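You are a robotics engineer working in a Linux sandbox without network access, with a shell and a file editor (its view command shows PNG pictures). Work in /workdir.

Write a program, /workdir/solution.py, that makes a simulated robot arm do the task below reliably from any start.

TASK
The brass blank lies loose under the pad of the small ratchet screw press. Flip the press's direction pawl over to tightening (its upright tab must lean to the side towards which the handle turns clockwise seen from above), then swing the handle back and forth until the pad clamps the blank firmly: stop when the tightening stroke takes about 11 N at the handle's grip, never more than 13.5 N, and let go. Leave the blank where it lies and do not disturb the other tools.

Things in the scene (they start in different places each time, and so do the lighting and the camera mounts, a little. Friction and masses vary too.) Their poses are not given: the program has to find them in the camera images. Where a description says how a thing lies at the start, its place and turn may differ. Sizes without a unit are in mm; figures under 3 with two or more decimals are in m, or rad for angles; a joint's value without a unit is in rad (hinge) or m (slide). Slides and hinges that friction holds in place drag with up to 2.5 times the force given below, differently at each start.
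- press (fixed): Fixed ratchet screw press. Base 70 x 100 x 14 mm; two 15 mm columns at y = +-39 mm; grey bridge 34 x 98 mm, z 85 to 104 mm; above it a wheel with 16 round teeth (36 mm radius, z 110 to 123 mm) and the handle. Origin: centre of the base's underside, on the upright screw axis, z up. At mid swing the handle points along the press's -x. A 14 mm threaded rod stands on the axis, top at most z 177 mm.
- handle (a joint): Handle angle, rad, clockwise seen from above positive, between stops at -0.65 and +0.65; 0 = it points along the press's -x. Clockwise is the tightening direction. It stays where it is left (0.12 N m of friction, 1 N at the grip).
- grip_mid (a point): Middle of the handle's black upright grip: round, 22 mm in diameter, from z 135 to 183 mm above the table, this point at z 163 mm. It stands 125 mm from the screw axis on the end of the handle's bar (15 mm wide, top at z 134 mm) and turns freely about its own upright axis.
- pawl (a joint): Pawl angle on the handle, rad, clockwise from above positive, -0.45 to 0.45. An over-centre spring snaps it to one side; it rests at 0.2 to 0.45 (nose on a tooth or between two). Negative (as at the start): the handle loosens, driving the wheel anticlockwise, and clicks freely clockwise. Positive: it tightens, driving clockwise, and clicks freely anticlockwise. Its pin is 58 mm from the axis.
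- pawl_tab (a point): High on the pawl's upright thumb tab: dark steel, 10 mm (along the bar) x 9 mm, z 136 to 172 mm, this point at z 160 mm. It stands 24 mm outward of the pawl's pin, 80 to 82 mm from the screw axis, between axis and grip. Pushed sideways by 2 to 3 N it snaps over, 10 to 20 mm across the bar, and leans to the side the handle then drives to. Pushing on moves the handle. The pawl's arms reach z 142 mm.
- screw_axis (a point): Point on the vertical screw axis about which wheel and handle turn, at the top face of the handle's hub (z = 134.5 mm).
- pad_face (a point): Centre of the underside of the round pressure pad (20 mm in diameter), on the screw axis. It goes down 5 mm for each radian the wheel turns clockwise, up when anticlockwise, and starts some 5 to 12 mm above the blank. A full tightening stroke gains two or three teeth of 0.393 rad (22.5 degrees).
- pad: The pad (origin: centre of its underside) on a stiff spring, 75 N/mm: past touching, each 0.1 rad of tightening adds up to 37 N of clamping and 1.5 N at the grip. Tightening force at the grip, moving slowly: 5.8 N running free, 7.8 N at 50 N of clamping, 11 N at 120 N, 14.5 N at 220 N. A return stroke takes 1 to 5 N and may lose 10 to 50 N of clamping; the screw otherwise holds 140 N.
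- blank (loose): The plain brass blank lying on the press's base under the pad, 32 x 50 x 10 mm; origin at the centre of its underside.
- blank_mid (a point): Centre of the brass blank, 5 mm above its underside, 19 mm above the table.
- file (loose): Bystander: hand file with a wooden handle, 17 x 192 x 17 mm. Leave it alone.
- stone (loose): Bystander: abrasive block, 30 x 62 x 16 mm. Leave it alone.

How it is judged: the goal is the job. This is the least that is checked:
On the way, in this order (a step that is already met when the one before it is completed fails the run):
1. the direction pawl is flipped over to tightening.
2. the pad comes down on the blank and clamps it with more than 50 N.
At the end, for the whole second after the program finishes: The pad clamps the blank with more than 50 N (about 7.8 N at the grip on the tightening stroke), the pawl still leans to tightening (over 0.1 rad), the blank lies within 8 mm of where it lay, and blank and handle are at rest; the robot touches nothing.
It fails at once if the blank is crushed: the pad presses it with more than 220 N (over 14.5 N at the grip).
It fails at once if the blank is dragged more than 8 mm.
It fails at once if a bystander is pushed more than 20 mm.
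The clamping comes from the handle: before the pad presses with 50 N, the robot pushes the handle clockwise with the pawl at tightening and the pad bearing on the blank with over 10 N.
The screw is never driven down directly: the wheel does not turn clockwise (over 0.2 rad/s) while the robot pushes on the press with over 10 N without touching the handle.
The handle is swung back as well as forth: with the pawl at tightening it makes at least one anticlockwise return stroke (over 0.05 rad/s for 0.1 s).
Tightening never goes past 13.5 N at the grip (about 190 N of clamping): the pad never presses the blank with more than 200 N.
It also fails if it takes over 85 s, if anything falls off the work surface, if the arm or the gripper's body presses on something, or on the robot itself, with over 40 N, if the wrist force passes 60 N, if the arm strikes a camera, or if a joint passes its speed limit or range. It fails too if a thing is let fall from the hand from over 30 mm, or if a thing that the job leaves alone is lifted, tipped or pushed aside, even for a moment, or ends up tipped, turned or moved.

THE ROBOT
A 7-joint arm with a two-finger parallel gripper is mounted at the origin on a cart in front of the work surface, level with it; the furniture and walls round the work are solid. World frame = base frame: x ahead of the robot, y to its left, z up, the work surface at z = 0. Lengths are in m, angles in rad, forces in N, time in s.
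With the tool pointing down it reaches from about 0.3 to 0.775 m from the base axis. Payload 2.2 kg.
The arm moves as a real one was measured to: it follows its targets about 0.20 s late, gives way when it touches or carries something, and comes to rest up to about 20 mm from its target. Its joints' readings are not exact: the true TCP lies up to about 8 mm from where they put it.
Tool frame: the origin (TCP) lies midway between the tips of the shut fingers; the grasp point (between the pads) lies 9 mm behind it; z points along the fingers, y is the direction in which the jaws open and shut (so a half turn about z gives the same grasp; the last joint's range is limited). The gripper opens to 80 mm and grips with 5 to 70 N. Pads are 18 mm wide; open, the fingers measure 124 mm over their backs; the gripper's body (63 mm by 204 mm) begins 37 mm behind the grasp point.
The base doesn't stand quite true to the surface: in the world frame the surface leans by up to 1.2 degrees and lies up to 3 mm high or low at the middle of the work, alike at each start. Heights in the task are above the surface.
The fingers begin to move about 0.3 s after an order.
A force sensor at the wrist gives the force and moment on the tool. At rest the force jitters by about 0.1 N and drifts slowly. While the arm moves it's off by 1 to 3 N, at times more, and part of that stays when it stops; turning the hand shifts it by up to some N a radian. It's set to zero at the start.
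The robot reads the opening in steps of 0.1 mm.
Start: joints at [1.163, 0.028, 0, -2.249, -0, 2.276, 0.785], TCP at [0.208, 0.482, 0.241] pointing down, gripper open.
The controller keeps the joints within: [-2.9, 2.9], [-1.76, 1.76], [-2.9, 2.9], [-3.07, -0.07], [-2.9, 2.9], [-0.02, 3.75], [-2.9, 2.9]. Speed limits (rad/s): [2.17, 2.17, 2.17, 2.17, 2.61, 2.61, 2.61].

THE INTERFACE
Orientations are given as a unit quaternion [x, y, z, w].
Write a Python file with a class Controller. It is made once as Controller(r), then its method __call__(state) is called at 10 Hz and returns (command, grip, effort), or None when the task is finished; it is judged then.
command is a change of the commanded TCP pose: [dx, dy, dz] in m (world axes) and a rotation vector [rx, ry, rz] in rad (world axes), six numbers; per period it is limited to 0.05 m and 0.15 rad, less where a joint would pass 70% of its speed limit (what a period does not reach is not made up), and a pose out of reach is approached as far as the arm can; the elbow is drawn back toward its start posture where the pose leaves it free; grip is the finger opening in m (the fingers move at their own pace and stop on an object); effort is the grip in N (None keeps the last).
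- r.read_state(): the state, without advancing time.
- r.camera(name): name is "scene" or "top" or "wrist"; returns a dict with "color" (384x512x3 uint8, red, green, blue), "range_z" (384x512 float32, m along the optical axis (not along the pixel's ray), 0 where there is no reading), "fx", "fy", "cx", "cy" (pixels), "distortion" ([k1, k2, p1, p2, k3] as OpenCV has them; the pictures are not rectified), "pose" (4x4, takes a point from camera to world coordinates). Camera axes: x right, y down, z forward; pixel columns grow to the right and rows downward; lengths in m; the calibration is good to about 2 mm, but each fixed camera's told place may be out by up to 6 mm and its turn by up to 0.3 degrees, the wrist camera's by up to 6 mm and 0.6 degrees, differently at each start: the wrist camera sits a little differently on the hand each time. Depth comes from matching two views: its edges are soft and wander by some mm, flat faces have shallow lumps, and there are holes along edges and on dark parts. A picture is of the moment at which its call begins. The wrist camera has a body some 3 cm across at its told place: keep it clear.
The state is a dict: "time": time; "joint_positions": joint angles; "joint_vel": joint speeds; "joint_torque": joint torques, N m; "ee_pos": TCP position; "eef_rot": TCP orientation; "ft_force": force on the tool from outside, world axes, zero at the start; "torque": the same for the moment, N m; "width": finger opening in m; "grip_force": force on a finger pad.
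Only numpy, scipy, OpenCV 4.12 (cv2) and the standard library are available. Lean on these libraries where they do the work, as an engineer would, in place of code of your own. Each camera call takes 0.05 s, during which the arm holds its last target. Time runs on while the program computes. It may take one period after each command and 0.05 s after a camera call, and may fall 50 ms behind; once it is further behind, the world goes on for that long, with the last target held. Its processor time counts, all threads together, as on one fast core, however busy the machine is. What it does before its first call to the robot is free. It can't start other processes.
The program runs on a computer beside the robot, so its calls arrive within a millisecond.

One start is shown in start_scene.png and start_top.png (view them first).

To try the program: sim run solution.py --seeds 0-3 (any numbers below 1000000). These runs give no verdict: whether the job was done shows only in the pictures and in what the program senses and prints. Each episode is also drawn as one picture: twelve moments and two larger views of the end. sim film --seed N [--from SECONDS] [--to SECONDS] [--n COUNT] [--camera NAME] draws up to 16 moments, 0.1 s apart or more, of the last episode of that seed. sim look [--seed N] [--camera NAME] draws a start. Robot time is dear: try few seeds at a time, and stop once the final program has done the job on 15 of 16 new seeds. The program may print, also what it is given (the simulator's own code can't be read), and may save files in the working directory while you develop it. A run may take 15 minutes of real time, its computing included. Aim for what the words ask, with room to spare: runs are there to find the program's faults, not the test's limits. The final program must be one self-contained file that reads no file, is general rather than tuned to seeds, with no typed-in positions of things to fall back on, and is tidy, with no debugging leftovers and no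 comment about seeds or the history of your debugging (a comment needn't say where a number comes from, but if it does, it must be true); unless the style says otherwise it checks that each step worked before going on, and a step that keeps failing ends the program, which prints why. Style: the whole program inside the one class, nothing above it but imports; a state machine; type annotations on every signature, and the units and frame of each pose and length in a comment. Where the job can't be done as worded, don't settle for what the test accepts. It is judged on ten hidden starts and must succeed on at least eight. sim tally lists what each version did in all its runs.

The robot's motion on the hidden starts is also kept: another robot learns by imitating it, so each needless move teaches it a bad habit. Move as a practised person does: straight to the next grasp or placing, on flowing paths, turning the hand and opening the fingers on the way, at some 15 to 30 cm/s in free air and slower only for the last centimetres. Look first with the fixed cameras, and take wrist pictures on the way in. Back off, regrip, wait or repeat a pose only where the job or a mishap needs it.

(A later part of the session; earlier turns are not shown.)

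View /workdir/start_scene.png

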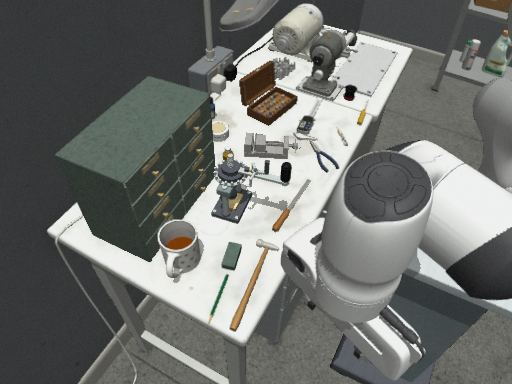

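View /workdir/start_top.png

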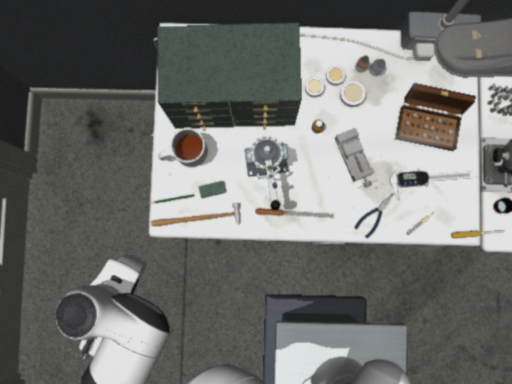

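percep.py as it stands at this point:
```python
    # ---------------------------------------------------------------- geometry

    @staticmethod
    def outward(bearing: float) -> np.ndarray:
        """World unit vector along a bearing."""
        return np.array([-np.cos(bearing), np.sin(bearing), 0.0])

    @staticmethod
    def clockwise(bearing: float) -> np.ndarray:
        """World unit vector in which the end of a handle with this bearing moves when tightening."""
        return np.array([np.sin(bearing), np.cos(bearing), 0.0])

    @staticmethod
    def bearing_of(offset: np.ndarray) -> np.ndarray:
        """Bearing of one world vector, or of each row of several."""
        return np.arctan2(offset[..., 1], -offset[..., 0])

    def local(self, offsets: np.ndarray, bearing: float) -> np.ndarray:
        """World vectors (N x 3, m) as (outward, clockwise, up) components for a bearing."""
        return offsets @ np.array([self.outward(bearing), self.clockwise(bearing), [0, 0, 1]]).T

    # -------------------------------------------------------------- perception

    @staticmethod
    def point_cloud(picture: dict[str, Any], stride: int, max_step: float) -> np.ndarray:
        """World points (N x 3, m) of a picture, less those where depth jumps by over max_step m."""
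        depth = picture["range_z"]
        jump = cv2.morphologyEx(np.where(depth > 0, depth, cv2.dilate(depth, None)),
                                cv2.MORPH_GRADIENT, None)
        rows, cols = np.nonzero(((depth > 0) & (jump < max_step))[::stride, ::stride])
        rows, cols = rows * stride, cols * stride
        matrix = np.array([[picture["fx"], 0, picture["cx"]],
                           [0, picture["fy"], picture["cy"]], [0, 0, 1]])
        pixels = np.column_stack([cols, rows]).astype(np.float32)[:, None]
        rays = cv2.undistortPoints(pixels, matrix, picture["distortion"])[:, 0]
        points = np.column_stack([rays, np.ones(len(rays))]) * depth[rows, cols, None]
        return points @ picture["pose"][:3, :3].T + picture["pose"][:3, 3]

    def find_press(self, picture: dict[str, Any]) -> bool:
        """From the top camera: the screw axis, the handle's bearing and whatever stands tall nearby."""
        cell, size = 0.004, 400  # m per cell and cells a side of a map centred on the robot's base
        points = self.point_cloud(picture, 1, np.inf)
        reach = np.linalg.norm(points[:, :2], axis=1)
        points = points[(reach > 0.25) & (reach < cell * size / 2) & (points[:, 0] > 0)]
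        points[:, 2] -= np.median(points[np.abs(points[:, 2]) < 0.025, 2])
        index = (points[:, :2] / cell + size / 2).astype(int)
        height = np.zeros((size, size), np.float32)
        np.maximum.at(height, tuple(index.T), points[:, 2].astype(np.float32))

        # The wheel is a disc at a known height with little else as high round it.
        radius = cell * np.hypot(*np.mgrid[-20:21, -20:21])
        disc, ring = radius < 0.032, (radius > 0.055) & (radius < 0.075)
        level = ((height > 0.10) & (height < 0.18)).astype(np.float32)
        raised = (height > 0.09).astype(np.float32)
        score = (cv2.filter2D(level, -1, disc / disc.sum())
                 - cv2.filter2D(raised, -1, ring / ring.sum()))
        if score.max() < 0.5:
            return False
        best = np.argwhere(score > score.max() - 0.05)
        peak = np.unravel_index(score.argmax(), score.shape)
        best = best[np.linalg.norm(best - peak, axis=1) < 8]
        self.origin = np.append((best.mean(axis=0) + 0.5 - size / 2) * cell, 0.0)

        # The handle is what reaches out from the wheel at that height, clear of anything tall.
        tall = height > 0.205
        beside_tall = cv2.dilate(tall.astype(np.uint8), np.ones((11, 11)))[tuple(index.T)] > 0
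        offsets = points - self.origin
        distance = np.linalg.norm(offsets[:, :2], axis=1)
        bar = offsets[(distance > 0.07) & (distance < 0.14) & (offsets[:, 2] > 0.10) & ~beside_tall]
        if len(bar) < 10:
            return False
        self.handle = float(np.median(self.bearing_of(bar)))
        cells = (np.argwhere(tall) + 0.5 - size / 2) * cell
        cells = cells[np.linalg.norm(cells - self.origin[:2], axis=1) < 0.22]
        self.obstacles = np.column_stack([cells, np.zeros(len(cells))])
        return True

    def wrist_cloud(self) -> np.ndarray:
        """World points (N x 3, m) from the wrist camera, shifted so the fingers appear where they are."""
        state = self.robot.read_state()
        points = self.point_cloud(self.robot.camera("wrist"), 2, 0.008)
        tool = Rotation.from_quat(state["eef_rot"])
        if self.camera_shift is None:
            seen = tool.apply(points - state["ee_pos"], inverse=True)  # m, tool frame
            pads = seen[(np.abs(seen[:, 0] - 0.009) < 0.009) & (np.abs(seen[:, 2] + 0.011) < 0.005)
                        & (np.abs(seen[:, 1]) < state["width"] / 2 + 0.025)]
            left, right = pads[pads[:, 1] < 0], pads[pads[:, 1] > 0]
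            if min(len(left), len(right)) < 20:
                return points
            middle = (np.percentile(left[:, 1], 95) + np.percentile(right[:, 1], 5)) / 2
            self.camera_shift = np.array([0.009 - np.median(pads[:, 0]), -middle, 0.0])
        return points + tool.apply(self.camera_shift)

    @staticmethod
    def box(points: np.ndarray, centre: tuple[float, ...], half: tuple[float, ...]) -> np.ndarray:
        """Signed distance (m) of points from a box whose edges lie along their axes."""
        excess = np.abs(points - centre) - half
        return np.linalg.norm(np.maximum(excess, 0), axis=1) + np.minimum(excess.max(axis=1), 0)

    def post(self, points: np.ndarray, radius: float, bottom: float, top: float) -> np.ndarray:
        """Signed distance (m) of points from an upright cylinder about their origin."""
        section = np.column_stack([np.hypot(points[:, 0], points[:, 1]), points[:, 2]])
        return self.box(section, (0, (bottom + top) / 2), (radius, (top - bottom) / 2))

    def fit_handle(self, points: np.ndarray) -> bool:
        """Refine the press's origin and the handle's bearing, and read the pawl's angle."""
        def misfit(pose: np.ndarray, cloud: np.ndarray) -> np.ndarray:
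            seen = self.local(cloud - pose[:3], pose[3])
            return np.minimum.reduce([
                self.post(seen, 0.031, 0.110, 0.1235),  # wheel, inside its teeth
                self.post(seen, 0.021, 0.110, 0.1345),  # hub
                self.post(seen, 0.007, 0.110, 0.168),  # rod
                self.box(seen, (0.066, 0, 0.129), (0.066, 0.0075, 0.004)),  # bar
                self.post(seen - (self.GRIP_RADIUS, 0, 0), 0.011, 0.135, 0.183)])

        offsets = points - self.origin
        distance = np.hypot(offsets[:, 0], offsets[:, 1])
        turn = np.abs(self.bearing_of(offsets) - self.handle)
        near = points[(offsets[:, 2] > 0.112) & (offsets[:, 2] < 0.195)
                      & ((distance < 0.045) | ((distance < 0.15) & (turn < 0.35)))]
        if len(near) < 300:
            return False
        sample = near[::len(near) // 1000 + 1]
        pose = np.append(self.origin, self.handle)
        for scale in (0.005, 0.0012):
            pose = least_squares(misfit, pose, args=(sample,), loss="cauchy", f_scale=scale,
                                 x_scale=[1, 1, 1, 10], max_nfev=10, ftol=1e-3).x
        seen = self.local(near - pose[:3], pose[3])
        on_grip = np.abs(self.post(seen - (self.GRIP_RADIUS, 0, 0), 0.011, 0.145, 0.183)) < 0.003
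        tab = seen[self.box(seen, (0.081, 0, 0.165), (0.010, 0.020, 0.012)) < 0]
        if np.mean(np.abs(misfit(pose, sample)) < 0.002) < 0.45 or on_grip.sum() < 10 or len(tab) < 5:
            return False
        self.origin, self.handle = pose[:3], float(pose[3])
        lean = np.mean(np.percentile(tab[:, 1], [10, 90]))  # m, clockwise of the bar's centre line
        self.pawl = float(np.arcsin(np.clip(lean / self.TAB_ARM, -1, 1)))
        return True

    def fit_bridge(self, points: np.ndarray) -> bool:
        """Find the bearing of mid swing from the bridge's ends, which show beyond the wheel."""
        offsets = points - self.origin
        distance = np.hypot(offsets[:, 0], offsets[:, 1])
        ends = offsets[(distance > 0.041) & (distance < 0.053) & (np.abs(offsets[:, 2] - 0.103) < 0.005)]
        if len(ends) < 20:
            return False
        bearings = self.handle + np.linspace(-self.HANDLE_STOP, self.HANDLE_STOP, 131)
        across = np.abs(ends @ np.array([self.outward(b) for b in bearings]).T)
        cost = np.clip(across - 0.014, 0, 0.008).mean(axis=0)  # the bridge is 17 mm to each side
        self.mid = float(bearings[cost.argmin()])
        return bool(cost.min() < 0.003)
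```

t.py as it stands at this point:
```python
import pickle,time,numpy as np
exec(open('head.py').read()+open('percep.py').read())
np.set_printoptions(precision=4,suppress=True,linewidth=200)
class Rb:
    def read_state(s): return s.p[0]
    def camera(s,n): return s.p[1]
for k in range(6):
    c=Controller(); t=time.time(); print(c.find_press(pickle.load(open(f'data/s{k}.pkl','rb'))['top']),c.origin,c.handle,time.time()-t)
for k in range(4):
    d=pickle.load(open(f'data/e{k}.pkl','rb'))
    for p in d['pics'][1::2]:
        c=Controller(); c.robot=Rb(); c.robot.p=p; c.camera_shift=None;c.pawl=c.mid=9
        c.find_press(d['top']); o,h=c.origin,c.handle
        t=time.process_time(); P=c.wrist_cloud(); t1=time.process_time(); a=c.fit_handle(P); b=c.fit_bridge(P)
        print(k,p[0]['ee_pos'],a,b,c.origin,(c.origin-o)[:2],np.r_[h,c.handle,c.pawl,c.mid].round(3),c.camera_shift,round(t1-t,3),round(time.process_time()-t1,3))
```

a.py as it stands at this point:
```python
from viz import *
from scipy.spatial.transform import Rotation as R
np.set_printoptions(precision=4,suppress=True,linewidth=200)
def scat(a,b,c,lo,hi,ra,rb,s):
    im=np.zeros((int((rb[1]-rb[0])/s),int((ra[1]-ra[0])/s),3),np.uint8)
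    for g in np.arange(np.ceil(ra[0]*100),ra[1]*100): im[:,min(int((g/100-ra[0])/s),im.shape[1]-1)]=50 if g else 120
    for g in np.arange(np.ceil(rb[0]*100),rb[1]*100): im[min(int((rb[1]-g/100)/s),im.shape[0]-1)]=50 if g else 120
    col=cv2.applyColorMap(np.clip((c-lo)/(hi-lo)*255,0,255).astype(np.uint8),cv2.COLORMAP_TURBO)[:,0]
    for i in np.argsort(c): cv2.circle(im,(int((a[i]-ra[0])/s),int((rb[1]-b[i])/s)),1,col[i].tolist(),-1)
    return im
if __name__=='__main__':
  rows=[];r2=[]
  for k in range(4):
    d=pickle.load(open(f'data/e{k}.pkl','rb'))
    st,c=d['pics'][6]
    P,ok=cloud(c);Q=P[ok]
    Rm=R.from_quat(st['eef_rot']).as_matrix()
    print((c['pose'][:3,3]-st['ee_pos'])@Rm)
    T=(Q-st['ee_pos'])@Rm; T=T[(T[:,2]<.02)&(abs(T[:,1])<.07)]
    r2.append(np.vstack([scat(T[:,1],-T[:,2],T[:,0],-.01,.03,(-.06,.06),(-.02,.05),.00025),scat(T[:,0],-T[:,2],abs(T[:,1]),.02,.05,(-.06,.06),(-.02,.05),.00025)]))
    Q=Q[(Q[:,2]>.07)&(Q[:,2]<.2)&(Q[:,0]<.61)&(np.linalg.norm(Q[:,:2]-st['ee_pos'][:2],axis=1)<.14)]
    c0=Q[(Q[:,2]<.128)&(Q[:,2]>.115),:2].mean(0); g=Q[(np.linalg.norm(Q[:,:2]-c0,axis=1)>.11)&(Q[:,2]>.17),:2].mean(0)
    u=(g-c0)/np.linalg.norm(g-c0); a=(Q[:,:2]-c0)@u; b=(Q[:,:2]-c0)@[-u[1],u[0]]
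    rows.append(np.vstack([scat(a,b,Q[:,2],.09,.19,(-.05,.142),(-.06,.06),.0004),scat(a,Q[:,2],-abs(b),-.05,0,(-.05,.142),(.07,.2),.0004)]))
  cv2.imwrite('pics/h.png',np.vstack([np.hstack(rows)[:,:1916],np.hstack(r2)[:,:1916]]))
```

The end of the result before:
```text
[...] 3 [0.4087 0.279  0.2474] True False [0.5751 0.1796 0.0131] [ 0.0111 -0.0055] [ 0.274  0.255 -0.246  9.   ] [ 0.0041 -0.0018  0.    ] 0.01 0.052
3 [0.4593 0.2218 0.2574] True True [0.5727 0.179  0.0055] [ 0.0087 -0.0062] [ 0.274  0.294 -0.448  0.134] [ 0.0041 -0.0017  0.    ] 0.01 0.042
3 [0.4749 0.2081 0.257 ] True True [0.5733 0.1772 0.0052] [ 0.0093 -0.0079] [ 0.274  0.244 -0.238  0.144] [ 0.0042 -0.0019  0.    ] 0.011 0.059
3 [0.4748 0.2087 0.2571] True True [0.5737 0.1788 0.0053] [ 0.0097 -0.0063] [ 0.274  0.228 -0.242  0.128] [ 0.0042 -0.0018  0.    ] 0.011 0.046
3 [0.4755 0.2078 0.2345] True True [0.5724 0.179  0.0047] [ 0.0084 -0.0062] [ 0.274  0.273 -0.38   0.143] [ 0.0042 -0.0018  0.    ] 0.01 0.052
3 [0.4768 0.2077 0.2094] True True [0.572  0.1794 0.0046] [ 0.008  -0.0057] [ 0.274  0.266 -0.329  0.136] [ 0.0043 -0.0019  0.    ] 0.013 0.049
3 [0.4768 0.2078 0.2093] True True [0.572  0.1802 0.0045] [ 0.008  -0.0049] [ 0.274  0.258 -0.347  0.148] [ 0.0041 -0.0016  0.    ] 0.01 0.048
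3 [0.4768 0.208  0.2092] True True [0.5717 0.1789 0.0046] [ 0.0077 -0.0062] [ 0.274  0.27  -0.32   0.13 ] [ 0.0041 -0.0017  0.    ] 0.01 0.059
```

```bash
cd /workdir; python3 - <<'E'
s=open('percep.py').read()
a=s.index("    def fit_handle"); b=s.index("    def fit_bridge")
s=s[:a]+'''    def fit_handle(self, points: np.ndarray) -> bool:
        """Refine the press's origin and the handle's bearing, and read the pawl's angle."""
        def misfit(pose: np.ndarray) -> np.ndarray:
            centred = wheel - pose[:3]
            discs = np.minimum(self.post(centred, 0.031, 0.110, 0.1235),  # the wheel inside its teeth
                               self.post(centred, 0.021, 0.110, 0.1345))  # the hub
            on_grip = grip - pose[:3] - self.GRIP_RADIUS * self.outward(pose[3])
            return np.append(np.minimum(discs, self.post(centred, 0.007, 0.110, 0.168)),  # the rod
                             self.post(on_grip, 0.011, 0.135, 0.183))

        pose = np.append(self.origin, self.handle)
        for slack, scale in ((0.012, 0.003), (0.0, 0.001)):  # m
            seen = self.local(points - pose[:3], pose[3])
            distance = np.hypot(seen[:, 0], seen[:, 1])
            wheel = points[(distance < 0.030 + slack) & (np.abs(seen[:, 2] - 0.145) < 0.033)]
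            grip = points[(np.abs(distance - self.GRIP_RADIUS) < 0.016 + slack)
                          & (np.abs(seen[:, 1]) < 0.016 + 3 * slack) & (seen[:, 0] > 0)
                          & (np.abs(seen[:, 2] - 0.170) < 0.022)]
            if len(wheel) < 100 or len(grip) < 15:
                return False
            wheel, grip = wheel[::len(wheel) // 500 + 1], grip[::len(grip) // 250 + 1]
            fit = least_squares(misfit, pose, loss="soft_l1", f_scale=scale, x_scale=[1, 1, 1, 10],
                                max_nfev=15, ftol=1e-4)
            pose = fit.x
        seen = self.local(points - pose[:3], pose[3])
        tab = seen[self.box(seen, (0.081, 0, 0.165), (0.010, 0.018, 0.012)) < 0]
        if np.median(np.abs(fit.fun)) > 0.0015 or len(tab) < 5:
            return False
        self.origin, self.handle = pose[:3], float(pose[3])
        lean = np.mean(np.percentile(tab[:, 1], [10, 90]))  # m, clockwise of the bar's centre line
        self.pawl = float(np.arcsin(np.clip(lean / self.TAB_ARM, -1, 1)))
        return True

'''+s[b:]
open('percep.py','w').write(s)
E
OMP_NUM_THREADS=1 python3 t.py
```

```text
True [0.55  0.136 0.   ] -0.5270021558673001 0.09379076957702637
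True [0.541  0.2103 0.    ] -0.8822330243778269 0.087921142578125
True [0.554  0.2252 0.    ] -0.1839041264474103 0.09169149398803711
True [0.5639 0.1847 0.    ] 0.27707967387695365 0.08655142784118652
True [0.5472 0.1292 0.    ] 0.8097049129768294 0.0881495475769043
True [0.5065 0.2215 0.    ] 0.02602951874206147 0.08970260620117188
0 [0.4027 0.188  0.2501] True True [0.5602 0.1293 0.0061] [ 0.0079 -0.0058] [-0.537 -0.587 -0.063 -0.187] [0.0019 0.0026 0.    ] 0.01 0.038
0 [0.447  0.1054 0.258 ] True True [0.5592 0.1268 0.0048] [ 0.0069 -0.0084] [-0.537 -0.583 -0.146 -0.173] [0.002  0.0026 0.    ] 0.011 0.039
0 [0.4626 0.084  0.2572] True True [0.5587 0.1273 0.0042] [ 0.0064 -0.0079] [-0.537 -0.595 -0.178 -0.165] [0.0019 0.0028 0.    ] 0.011 0.036
0 [0.4627 0.0843 0.2575] True True [0.5588 0.1275 0.0044] [ 0.0065 -0.0076] [-0.537 -0.584 -0.214 -0.154] [0.002  0.0024 0.    ] 0.011 0.04
0 [0.4632 0.0842 0.2352] True True [0.5591 0.1274 0.0042] [ 0.0068 -0.0078] [-0.537 -0.587 -0.189 -0.157] [0.0019 0.0026 0.    ] 0.012 0.041
0 [0.4641 0.0842 0.2099] True True [0.5581 0.1286 0.0043] [ 0.0058 -0.0066] [-0.537 -0.59  -0.219 -0.18 ] [0.0018 0.0026 0.    ] 0.012 0.04
0 [0.4643 0.0841 0.2101] True True [0.5585 0.1281 0.0043] [ 0.0062 -0.007 ] [-0.537 -0.584 -0.212 -0.184] [0.0019 0.0027 0.    ] 0.012 0.046
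0 [0.4643 0.0841 0.2102] True True [0.5574 0.1298 0.0043] [ 0.0051 -0.0053] [-0.537 -0.6   -0.231 -0.18 ] [0.0019 0.0025 0.    ] 0.01 0.034
1 [0.4105 0.2216 0.2488] True True [0.5486 0.2139 0.0071] [0.0074 0.0042] [-0.907 -0.911 -0.148 -0.561] [-0.0009 -0.0017  0.    ] 0.009 0.038
1 [0.4601 0.1485 0.2578] True True [0.5472 0.2135 0.0061] [0.006  0.0038] [-0.907 -0.915 -0.306 -0.565] [-0.0009 -0.0017  0.    ] 0.009 0.035
1 [0.4762 0.13   0.2571] True True [0.5465 0.2129 0.0059] [0.0053 0.0032] [-0.907 -0.913 -0.358 -0.593] [-0.0009 -0.0016  0.    ] 0.01 0.042
1 [0.4762 0.1303 0.2574] True True [0.5466 0.2129 0.0059] [0.0054 0.0032] [-0.907 -0.913 -0.367 -0.583] [-0.0009 -0.0016  0.    ] 0.011 0.036
1 [0.4766 0.1301 0.235 ] True True [0.5462 0.2135 0.0055] [0.005  0.0038] [-0.907 -0.915 -0.374 -0.585] [-0.0008 -0.0017  0.    ] 0.011 0.031
1 [0.4776 0.1302 0.2097] True True [0.5456 0.214  0.0057] [0.0044 0.0043] [-0.907 -0.923 -0.376 -0.583] [-0.0009 -0.0016  0.    ] 0.01 0.035
1 [0.4778 0.1301 0.2097] True True [0.5459 0.2139 0.0056] [0.0047 0.0042] [-0.907 -0.922 -0.369 -0.582] [-0.0008 -0.0016  0.    ] 0.01 0.036
1 [0.4778 0.1302 0.2097] True True [0.5459 0.2141 0.0059] [0.0047 0.0044] [-0.907 -0.922 -0.37  -0.582] [-0.0008 -0.0017  0.    ] 0.011 0.032
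2 [0.4017 0.2791 0.2478] True True [0.564  0.2239 0.0069] [ 0.01   -0.0001] [-0.18  -0.141 -0.13  -0.191] [ 0.0027 -0.0035  0.    ] 0.009 0.045
2 [0.4487 0.221  0.2571] True True [0.5632 0.2229 0.0067] [ 0.0092 -0.0011] [-0.18  -0.13  -0.247 -0.15 ] [ 0.0028 -0.0034  0.    ] 0.009 0.04
2 [0.4632 0.207  0.257 ] True True [0.5634 0.2228 0.0065] [ 0.0094 -0.0012] [-0.18  -0.134 -0.23  -0.134] [ 0.0029 -0.0035  0.    ] 0.008 0.034
2 [0.4631 0.2075 0.2572] True True [0.5638 0.2226 0.0066] [ 0.0098 -0.0014] [-0.18  -0.134 -0.254 -0.144] [ 0.0029 -0.0034  0.    ] 0.009 0.033
2 [0.4639 0.2064 0.2347] True True [0.563  0.2244 0.0065] [0.009  0.0004] [-0.18  -0.147 -0.274 -0.167] [ 0.0029 -0.0035  0.    ] 0.009 0.036
2 [0.4652 0.2063 0.2095] True True [0.563  0.2243 0.0065] [0.009  0.0003] [-0.18  -0.14  -0.285 -0.16 ] [ 0.0027 -0.0034  0.    ] 0.01 0.035
2 [0.4653 0.2064 0.2094] True True [0.5626 0.2255 0.0065] [0.0086 0.0015] [-0.18  -0.146 -0.322 -0.156] [ 0.0028 -0.0034  0.    ] 0.009 0.038
2 [0.4652 0.2064 0.2094] True True [0.5627 0.2257 0.0066] [0.0087 0.0017] [-0.18  -0.152 -0.317 -0.162] [ 0.0028 -0.0035  0.    ] 0.01 0.035
3 [0.4087 0.279  0.2474] False False [0.564  0.1851 0.    ] [0. 0.] [0.274 0.274 9.    9.   ] [ 0.0041 -0.0018  0.    ] 0.01 0.038
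3 [0.4593 0.2218 0.2574] True True [0.5717 0.1775 0.0053] [ 0.0077 -0.0076] [ 0.274  0.277 -0.316  0.147] [ 0.0041 -0.0017  0.    ] 0.01 0.032
3 [0.4749 0.2081 0.257 ] True True [0.5711 0.1767 0.005 ] [ 0.0071 -0.0084] [ 0.274  0.29  -0.348  0.13 ] [ 0.0042 -0.0019  0.    ] 0.01 0.043
3 [0.4748 0.2087 0.2571] True True [0.571  0.1761 0.0051] [ 0.007 -0.009] [ 0.274  0.287 -0.295  0.117] [ 0.0042 -0.0018  0.    ] 0.009 0.045
3 [0.4755 0.2078 0.2345] True True [0.5715 0.1795 0.0046] [ 0.0075 -0.0056] [ 0.274  0.267 -0.371  0.127] [ 0.0042 -0.0018  0.    ] 0.01 0.029
3 [0.4768 0.2077 0.2094] True True [0.5711 0.1783 0.0046] [ 0.0071 -0.0068] [ 0.274  0.282 -0.326  0.142] [ 0.0043 -0.0019  0.    ] 0.012 0.039
3 [0.4768 0.2078 0.2093] True True [0.5717 0.1807 0.0046] [ 0.0077 -0.0044] [ 0.274  0.253 -0.351  0.133] [ 0.0041 -0.0016  0.    ] 0.009 0.038
3 [0.4768 0.208  0.2092] True True [0.5707 0.1777 0.0047] [ 0.0067 -0.0075] [ 0.274  0.285 -0.309  0.125] [ 0.0041 -0.0017  0.    ] 0.01 0.047
```

```bash
cd /workdir; cat > t2.py <<'E'
import pickle,time,numpy as np
from a import scat
exec(open('head.py').read()+open('percep.py').read())
class Rb:
    def read_state(s): return s.p[0]
    def camera(s,n): return s.p[1]
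o=[]
for k in range(4):
    d=pickle.load(open(f'data/e{k}.pkl','rb'))
    c=Controller(); c.robot=Rb(); c.robot.p=d['pics'][-1]; c.camera_shift=None
    c.find_press(d['top']); P=c.wrist_cloud(); c.fit_handle(P)
    L=c.local(P-c.origin,c.handle); L=L[(L[:,2]>.09)&(L[:,2]<.19)&(abs(L[:,1])<.06)&(abs(L[:,0]-.04)<.1)]
    r=np.hypot(L[:,0],L[:,1])
    o.append(np.vstack([scat(r*np.sign(L[:,1]),L[:,2],abs(L[:,0])/r,0,1,(-.048,.048),(.1,.18),.0002),scat(L[:,1],L[:,0],L[:,2],.1,.18,(-.048,.048),(-.045,.14),.0002)]))
cv2.imwrite('pics/h.png',np.hstack(o))
E
python3 t2.py
```

View /workdir/pics/h.png

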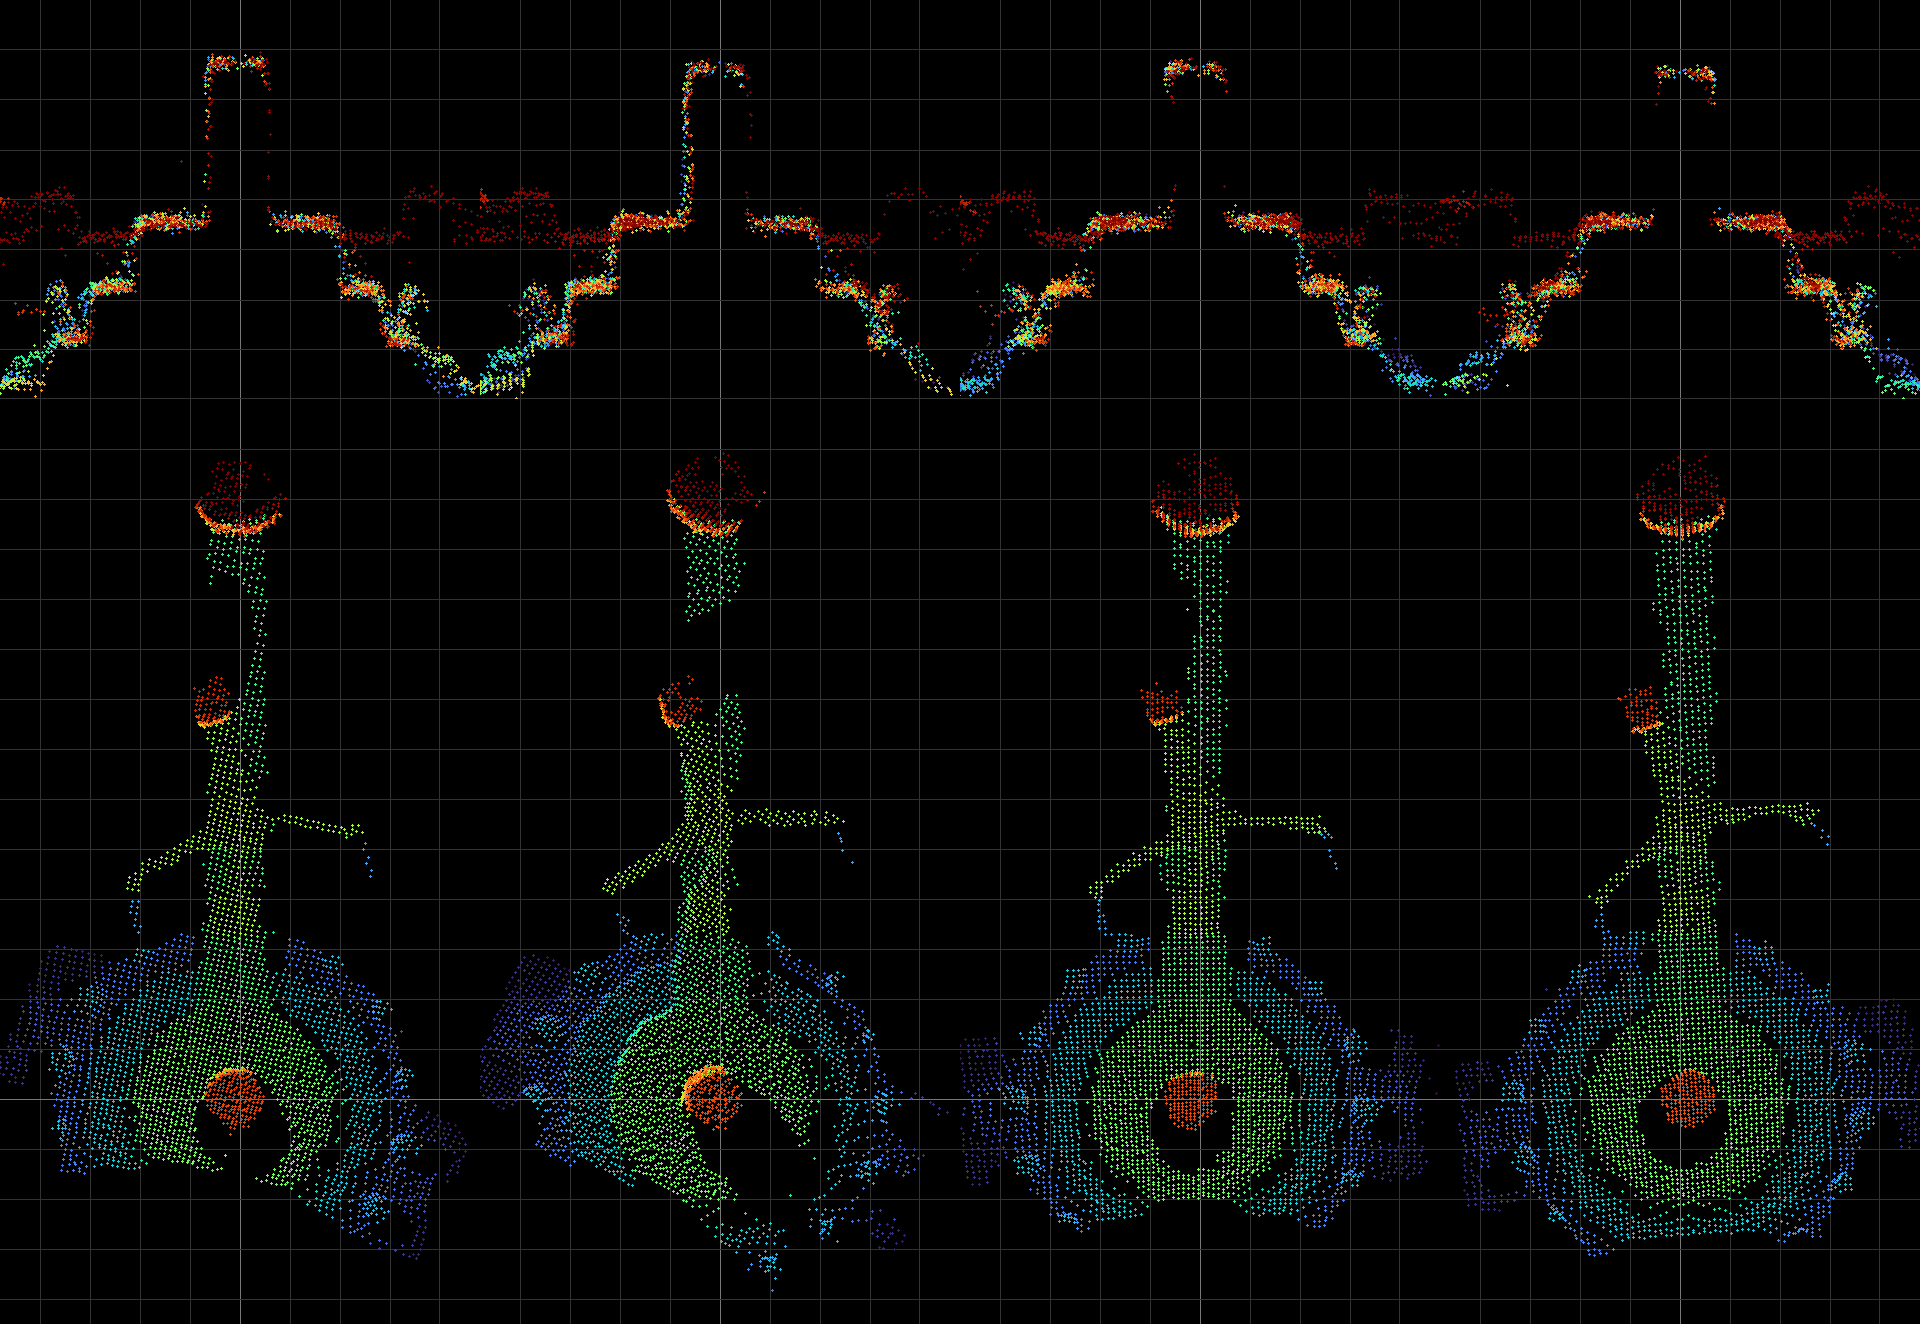

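```bash
cd /workdir; python3 - <<'E'
s=open('percep.py').read()
a=s.index("            discs = np.minimum"); b=s.index("        pose = np.append(self.origin")
s=s[:a]+'''            discs = np.minimum(self.post(centred, 0.029, 0.110, 0.122),  # the wheel inside its teeth
                               self.post(centred, 0.0195, 0.110, 0.1345))  # the hub
            rod = np.maximum(np.hypot(centred[:, 0], centred[:, 1]) - 0.005, 0)  # of any height
            on_grip = grip - pose[:3] - self.GRIP_RADIUS * self.outward(pose[3])
            return np.append(np.minimum(discs, rod), self.post(on_grip, 0.011, 0.135, 0.183))

'''+s[b:]
open('percep.py','w').write(s)
E
OMP_NUM_THREADS=1 python3 t.py | cut -c1-110
cat > ex2b.py <<'E'
    def __init__(s,r):
        s.robot=r; s.g=None; s.log=[]; s.pics=[]; s.camera_shift=None; s.tag=''; s.w=.06
    def __call__(s,st):
        s.st=st; s.log.append((st,getattr(s,'p',None),s.tag))
        if s.g is None: s.g=s.run()
        return next(s.g,None)
    def step(s,p,Rn=None):
        Rn=s.R if Rn is None else Rn
        cmd=np.r_[p-s.p,(Rn*s.R.inv()).as_rotvec()]; s.p=p; s.R=Rn
        return cmd,s.w,40
    def move(s,goal,N,hold,Rg=None):
        p0=s.p.copy(); R0=s.R; Rg=R0 if Rg is None else Rg
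        for i in range(1,N+hold+1):
            a=min(i/N,1); a=a*a*(3-2*a)
            yield s.step(p0+a*(goal-p0),Rotation.from_rotvec(a*(Rg*R0.inv()).as_rotvec())*R0)
    def see(s):
        P=s.wrist_cloud(); ok=s.fit_handle(P); return P,ok
    def run(s):
        import pickle
        Z=np.array([0,0,1.]); U=s.outward; T=s.clockwise
        s.find_press(s.robot.camera('top'))
        hb=np.clip(s.handle,-.35,.35)
        s.p=s.st['ee_pos'].copy(); s.R=Rotation.from_quat(s.st['eef_rot'])
        Rg=Rotation.from_euler('z',-hb)*Rotation.from_euler('x',np.pi)
        def at(l,z): return s.origin+.081*U(s.handle)+l*T(s.handle)+.03*T(hb)+z*Z
        yield from s.move(at(-.024,.23),20,4,Rg)
        P,ok=s.see(); print(ok,s.fit_bridge(P),s.origin,s.handle,s.mid,s.pawl)
        g=at(-.024,.156)
        yield from s.move(g,8,5)
        b=g-s.st['ee_pos']; print('bias',b)
        yield from s.move(g+b,2,3)
        h0=s.handle; o=s.origin.copy(); f0=s.st['ft_force']; p0=s.p.copy(); s.tag='flip'
        for i in range(22):
            ok=s.see()[1]
            face=s.local(s.st['ee_pos']-.03*T(hb)-o,h0)
            F=s.local(s.st['ft_force']-f0,h0)
            print(i,ok,'face',(face*1e3).round(1),'F',F.round(1),'dh %.3f pawl %.2f'%(s.handle-h0,s.pawl))
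            if F[1]<-6 or (ok and s.pawl>.15): break
            yield s.step(s.p+.003*T(h0+max(i-5,0)*.03))
        for i in range(4): yield s.step(s.p)
        print(s.see()[1],s.handle,s.pawl)
        if s.pawl>.1:
            g=s.origin+.125*U(s.handle)+.156*Z+b
            yield from s.move(s.origin+.081*U(s.handle)+.156*Z+b+.005*T(s.handle),4,0)
            yield from s.move(g,6,4)
            s.w=0; s.tag='close'
            yield from s.move(g,1,10)
            a=s.handle
            for lim,v in((.5,.04),(-.5,-.08),(.5,.04),(-.72,-.04)):
                s.tag=f'{v}'
                while (s.mid+lim-a)*v>0:
                    a+=v
                    yield s.step(s.origin+.125*U(a)+.156*Z+b)
                    if s.st['ft_force']@T(a)<-10: break
                for i in range(5): yield s.step(s.p)
        pickle.dump(dict(log=s.log,origin=s.origin,mid=s.mid),open('/workdir/data/f%d.pkl'%(s.origin[1]*1e4),'wb')); print('f%d'%(s.origin[1]*1e4))
E
cat head.py percep.py ex2b.py > ex2.py; sim run ex2.py --seeds 0-2
```

```text
True [0.55  0.136 0.   ] -0.5270021558673001 0.10963106155395508
True [0.541  0.2103 0.    ] -0.8822330243778269 0.10054349899291992
True [0.554  0.2252 0.    ] -0.1839041264474103 0.10714578628540039
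True [0.5639 0.1847 0.    ] 0.27707967387695365 0.09185290336608887
True [0.5472 0.1292 0.    ] 0.8097049129768294 0.08721423149108887
True [0.5065 0.2215 0.    ] 0.02602951874206147 0.09808564186096191
0 [0.4027 0.188  0.2501] True True [0.5589 0.1313 0.0069] [ 0.0066 -0.0039] [-0.537 -0.607 -0.098 -0.167] [0.0
0 [0.447  0.1054 0.258 ] True True [0.5581 0.1279 0.0056] [ 0.0058 -0.0073] [-0.537 -0.593 -0.177 -0.173] [0.0
0 [0.4626 0.084  0.2572] True True [0.558  0.1279 0.0052] [ 0.0057 -0.0072] [-0.537 -0.603 -0.188 -0.183] [0.0
0 [0.4627 0.0843 0.2575] True True [0.5581 0.1284 0.0052] [ 0.0058 -0.0068] [-0.537 -0.594 -0.228 -0.164] [0.0
0 [0.4632 0.0842 0.2352] True True [0.5582 0.1285 0.0051] [ 0.0059 -0.0067] [-0.537 -0.598 -0.212 -0.158] [0.0
0 [0.4641 0.0842 0.2099] True True [0.5576 0.1284 0.0051] [ 0.0053 -0.0067] [-0.537 -0.593 -0.214 -0.193] [0.0
0 [0.4643 0.0841 0.2101] True True [0.5575 0.1286 0.005 ] [ 0.0052 -0.0066] [-0.537 -0.591 -0.229 -0.181] [0.0
0 [0.4643 0.0841 0.2102] True True [0.5573 0.1289 0.005 ] [ 0.005  -0.0063] [-0.537 -0.595 -0.217 -0.185] [0.0
1 [0.4105 0.2216 0.2488] True True [0.5467 0.215  0.0079] [0.0055 0.0053] [-0.907 -0.928 -0.19  -0.538] [-0.00
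1 [0.4601 0.1485 0.2578] True True [0.5476 0.2123 0.007 ] [0.0064 0.0026] [-0.907 -0.914 -0.264 -0.564] [-0.00
1 [0.4762 0.13   0.2571] True True [0.5476 0.2113 0.0068] [0.0064 0.0016] [-0.907 -0.903 -0.313 -0.583] [-0.00
1 [0.4762 0.1303 0.2574] True True [0.548  0.2113 0.0067] [0.0068 0.0016] [-0.907 -0.899 -0.32  -0.579] [-0.00
1 [0.4766 0.1301 0.235 ] True True [0.5477 0.2118 0.0065] [0.0065 0.0021] [-0.907 -0.9   -0.326 -0.58 ] [-0.00
1 [0.4776 0.1302 0.2097] True True [0.547  0.2121 0.0065] [0.0058 0.0024] [-0.907 -0.906 -0.329 -0.576] [-0.00
1 [0.4778 0.1301 0.2097] True True [0.547  0.2122 0.0065] [0.0058 0.0025] [-0.907 -0.909 -0.322 -0.579] [-0.00
1 [0.4778 0.1302 0.2097] True True [0.5473 0.2126 0.0065] [0.0061 0.0028] [-0.907 -0.906 -0.337 -0.576] [-0.00
2 [0.4017 0.2791 0.2478] True True [0.5618 0.2255 0.0077] [0.0078 0.0015] [-0.18  -0.149 -0.185 -0.229] [ 0.00
2 [0.4487 0.221  0.2571] True True [0.5628 0.2238 0.0076] [ 0.0088 -0.0002] [-0.18  -0.137 -0.263 -0.147] [ 0.
2 [0.4632 0.207  0.257 ] True True [0.5632 0.2238 0.0075] [ 0.0092 -0.0002] [-0.18  -0.144 -0.242 -0.144] [ 0.
2 [0.4631 0.2075 0.2572] True True [0.5635 0.2236 0.0076] [ 0.0095 -0.0004] [-0.18  -0.143 -0.266 -0.143] [ 0.
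2 [0.4639 0.2064 0.2347] True True [0.5629 0.2242 0.0074] [0.0089 0.0002] [-0.18  -0.146 -0.272 -0.156] [ 0.00
2 [0.4652 0.2063 0.2095] True True [0.5627 0.2244 0.0073] [0.0087 0.0004] [-0.18  -0.141 -0.289 -0.161] [ 0.00
2 [0.4653 0.2064 0.2094] True True [0.5627 0.2238 0.0073] [ 0.0087 -0.0002] [-0.18  -0.132 -0.295 -0.152] [ 0.
2 [0.4652 0.2064 0.2094] True True [0.5627 0.2246 0.0074] [0.0087 0.0006] [-0.18  -0.146 -0.29  -0.156] [ 0.00
3 [0.4087 0.279  0.2474] False False [0.564  0.1851 0.    ] [0. 0.] [0.274 0.274 9.    9.   ] [ 0.0041 -0.0018
3 [0.4593 0.2218 0.2574] True True [0.5714 0.1788 0.0061] [ 0.0074 -0.0063] [ 0.274  0.268 -0.34   0.148] [ 0.
3 [0.4749 0.2081 0.257 ] True True [0.5717 0.1788 0.0058] [ 0.0077 -0.0063] [ 0.274  0.269 -0.375  0.129] [ 0.
3 [0.4748 0.2087 0.2571] True True [0.5715 0.1785 0.0059] [ 0.0075 -0.0066] [ 0.274  0.267 -0.337  0.107] [ 0.
3 [0.4755 0.2078 0.2345] True True [0.5712 0.179  0.0056] [ 0.0072 -0.0061] [ 0.274  0.271 -0.358  0.141] [ 0.
3 [0.4768 0.2077 0.2094] True True [0.5711 0.1794 0.0054] [ 0.0071 -0.0057] [ 0.274  0.274 -0.347  0.134] [ 0.
3 [0.4768 0.2078 0.2093] True True [0.5712 0.1794 0.0055] [ 0.0072 -0.0057] [ 0.274  0.265 -0.328  0.135] [ 0.
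3 [0.4768 0.208  0.2092] True True [0.571  0.1792 0.0055] [ 0.007  -0.0059] [ 0.274  0.274 -0.343  0.124] [ 0.
seed 0: ran (17.35 s)
  peaks (forces smoothed over 0.04 s; joint_speed as a share of its limit): {'wrist_N': 8.15, 'joint_speed': 0.16}
  printed:
    True True [0.56302863 0.22393199 0.00746626] -0.13635530440199414 -0.15635530440199416 -0.28149137942765373
    bias [0.00386253 0.00243977 0.00166629]
    0 True face [ 82.8 -24.  156.4] F [0. 0. 0.] dh -0.011 pawl -0.26
    1 True face [ 82.7 -23.9 156.4] F [ 0.1  0.1 -0.5] dh -0.014 pawl -0.26
    2 True face [ 82.8 -22.5 156.6] F [-0.1  0.1 -0.2] dh -0.013 pawl -0.25
    3 True face [ 83.1 -19.6 157.1] F [ 0.6 -0.6  0.4] dh -0.018 pawl -0.26
    4 True face [ 83.4 -16.4 157.6] F [ 0.1 -0.2 -0.1] dh -0.013 pawl -0.46
    5 True face [ 83.5 -13.4 158. ] F [ 0.5 -0.2 -0.2] dh -0.013 pawl -0.47
    6 True face [ 83.6 -11.4 157.8] F [ 1.  -1.8 -0. ] dh -0.014 pawl -0.44
    7 True face [ 83.5 -10.2 157.6] F [ 0.6 -1.6  0.6] dh -0.013 pawl -0.41
    8 True face [ 83.5  -8.  157.4] F [ 1.3 -2.1 -0.1] dh -0.016 pawl -0.36
    9 True face [ 83.4  -4.4 157.3] F [ 1.1 -0.7  0.3] dh -0.020 pawl -0.24
    10 True face [ 82.9   0.6 157.6] F [ 0.8 -3.   0.4] dh -0.016 pawl -0.01
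    11 True face [ 82.4   1.9 157.3] F [ 0.3 -2.5  0.3] dh -0.002 pawl -0.01
    12 True face [ 81.9   3.2 157.1] F [ 0.5 -1.6  0.3] dh 0.013 pawl 0.00
    13 True face [ 81.4   6.  157. ] F [ 1.3 -2.3  0.2] dh 0.040 pawl 0.06
    14 True face [ 80.7   9.4 157. ] F [ 0.8 -1.9 -0.1] dh 0.073 pawl 0.12
    15 True face [ 79.9  12.6 156.9] F [ 1.5 -2.3  0. ] dh 0.099 pawl 0.15
    True -0.0008221297414894814 0.20851333144713438
    f2263
seed 1: ran (21.9 s)
  peaks (forces smoothed over 0.04 s; joint_speed as a share of its limit): {'wrist_N': 9.93, 'joint_speed': 0.21}
  printed:
    True True [0.55786846 0.12844464 0.00521492] -0.6016575434465974 -0.17165754344659734 -0.1909142498210904
    bias [0.00484857 0.00023934 0.00131426]
    0 True face [ 82.7 -22.8 156.6] F [0. 0. 0.] dh 0.017 pawl -0.25
    1 True face [ 82.6 -22.8 156.6] F [ 0.5 -0.  -0. ] dh 0.011 pawl -0.25
    2 True face [ 82.  -21.5 156.5] F [-0.1 -0.7  0.3] dh 0.011 pawl -0.23
    3 True face [ 80.9 -18.9 156.5] F [-0.4 -0.1  0.4] dh 0.012 pawl -0.23
    4 True face [ 79.8 -16.4 156.4] F [ 0.1 -0.2  0.5] dh 0.012 pawl -0.42
    5 True face [ 78.9 -14.  156.3] F [ 0.5 -0.1  0.2] dh 0.012 pawl -0.44
    6 True face [ 77.9 -11.7 156.3] F [-0.1 -0.1  0.4] dh 0.011 pawl -0.41
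    7 True face [ 77.4 -10.2 156.2] F [ 0.7 -1.7  0.6] dh 0.006 pawl -0.40
    8 True face [ 77.3  -9.7 156. ] F [ 1.1 -2.4  0.8] dh 0.010 pawl -0.40
    9 True face [ 77.3  -7.9 155.5] F [ 1.  -2.2  0. ] dh 0.014 pawl -0.37
    10 True face [ 76.4  -3.8 154.9] F [ 0.1 -1.   0. ] dh 0.009 pawl -0.25
    11 True face [ 75.    1.7 154.3] F [ 0.5  0.6 -0.3] dh 0.012 pawl 0.05
    12 True face [ 74.1   5.4 153.8] F [-0.1  0.1  0.4] dh 0.007 pawl 0.15
    True -0.5950099856616494 0.15124166212301124
    f1305
seed 2: ran (20.8 s)
  peaks (forces smoothed over 0.04 s; joint_speed as a share of its limit): {'wrist_N': 8.82, 'joint_speed': 0.19}
  printed:
    True True [0.57148974 0.17934319 0.00533643] 0.2694445172855548 0.12944451728555478 -0.3580042254982917
    bias [0.0033631  0.00145269 0.00152231]
    0 True face [ 83.1 -25.  155.3] F [0. 0. 0.] dh -0.002 pawl -0.37
    1 True face [ 83.1 -24.8 155.3] F [0.  0.2 0.1] dh -0.003 pawl -0.36
    2 True face [ 83.3 -23.4 155.9] F [0.  0.2 0.2] dh 0.002 pawl -0.35
    3 True face [ 83.8 -20.7 156.9] F [-0.   0.2 -0.3] dh -0.005 pawl -0.35
    4 True face [ 84.1 -17.9 157.8] F [ 0.2 -0.1 -0.5] dh -0.001 pawl -0.36
    5 True face [ 84.1 -15.1 158.1] F [ 0.9  0.1 -0.7] dh 0.000 pawl -0.51
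    6 True face [ 84.  -13.  157.6] F [ 0.5 -0.9 -0.8] dh -0.006 pawl -0.49
    7 True face [ 83.7 -11.2 157.2] F [ 0.9 -1.2 -0.3] dh 0.000 pawl -0.45
    8 True face [ 83.5  -8.8 156.9] F [ 1.6 -2.  -0.3] dh -0.004 pawl -0.41
    9 True face [ 83.3  -6.  156.7] F [ 0.9 -1.  -0.7] dh -0.001 pawl -0.37
    10 True face [ 83.   -1.7 156.9] F [ 0.1  0.  -0.4] dh -0.005 pawl -0.16
    11 True face [ 82.5   1.6 156.9] F [ 1.4 -2.3  0.1] dh 0.003 pawl -0.05
    12 True face [ 81.7   2.2 156.3] F [ 1.2 -2.6  0. ] dh 0.009 pawl -0.05
    13 True face [ 81.2   4.1 156.1] F [ 0.7 -3.2  0.1] dh 0.032 pawl -0.04
    14 True face [ 80.9   7.5 156.1] F [ 1.3 -2.8 -0.4] dh 0.071 pawl 0.00
    15 True face [ 80.4  11.1 156.2] F [ 0.5 -2.1 -0.4] dh 0.107 pawl 0.05
    16 True face [ 79.7  14.4 156.2] F [ 0.6 -1.6 -0.8] dh 0.141 pawl 0.07
    17 True face [ 78.7  17.4 156.1] F [ 0.3 -1.9  0.3] dh 0.169 pawl 0.11
    18 True face [ 77.8  20.5 156.1] F [ 0.4 -1.7 -0.1] dh 0.197 pawl 0.15
    True 0.4998780045197846 0.1882388274223657
    f1819
seed 0 drawn, picture: /workdir/pics/film_13_0.png
seed 1 drawn, picture: /workdir/pics/film_13_1.png
seed 2 drawn, picture: /workdir/pics/film_13_2.png
3 run
```

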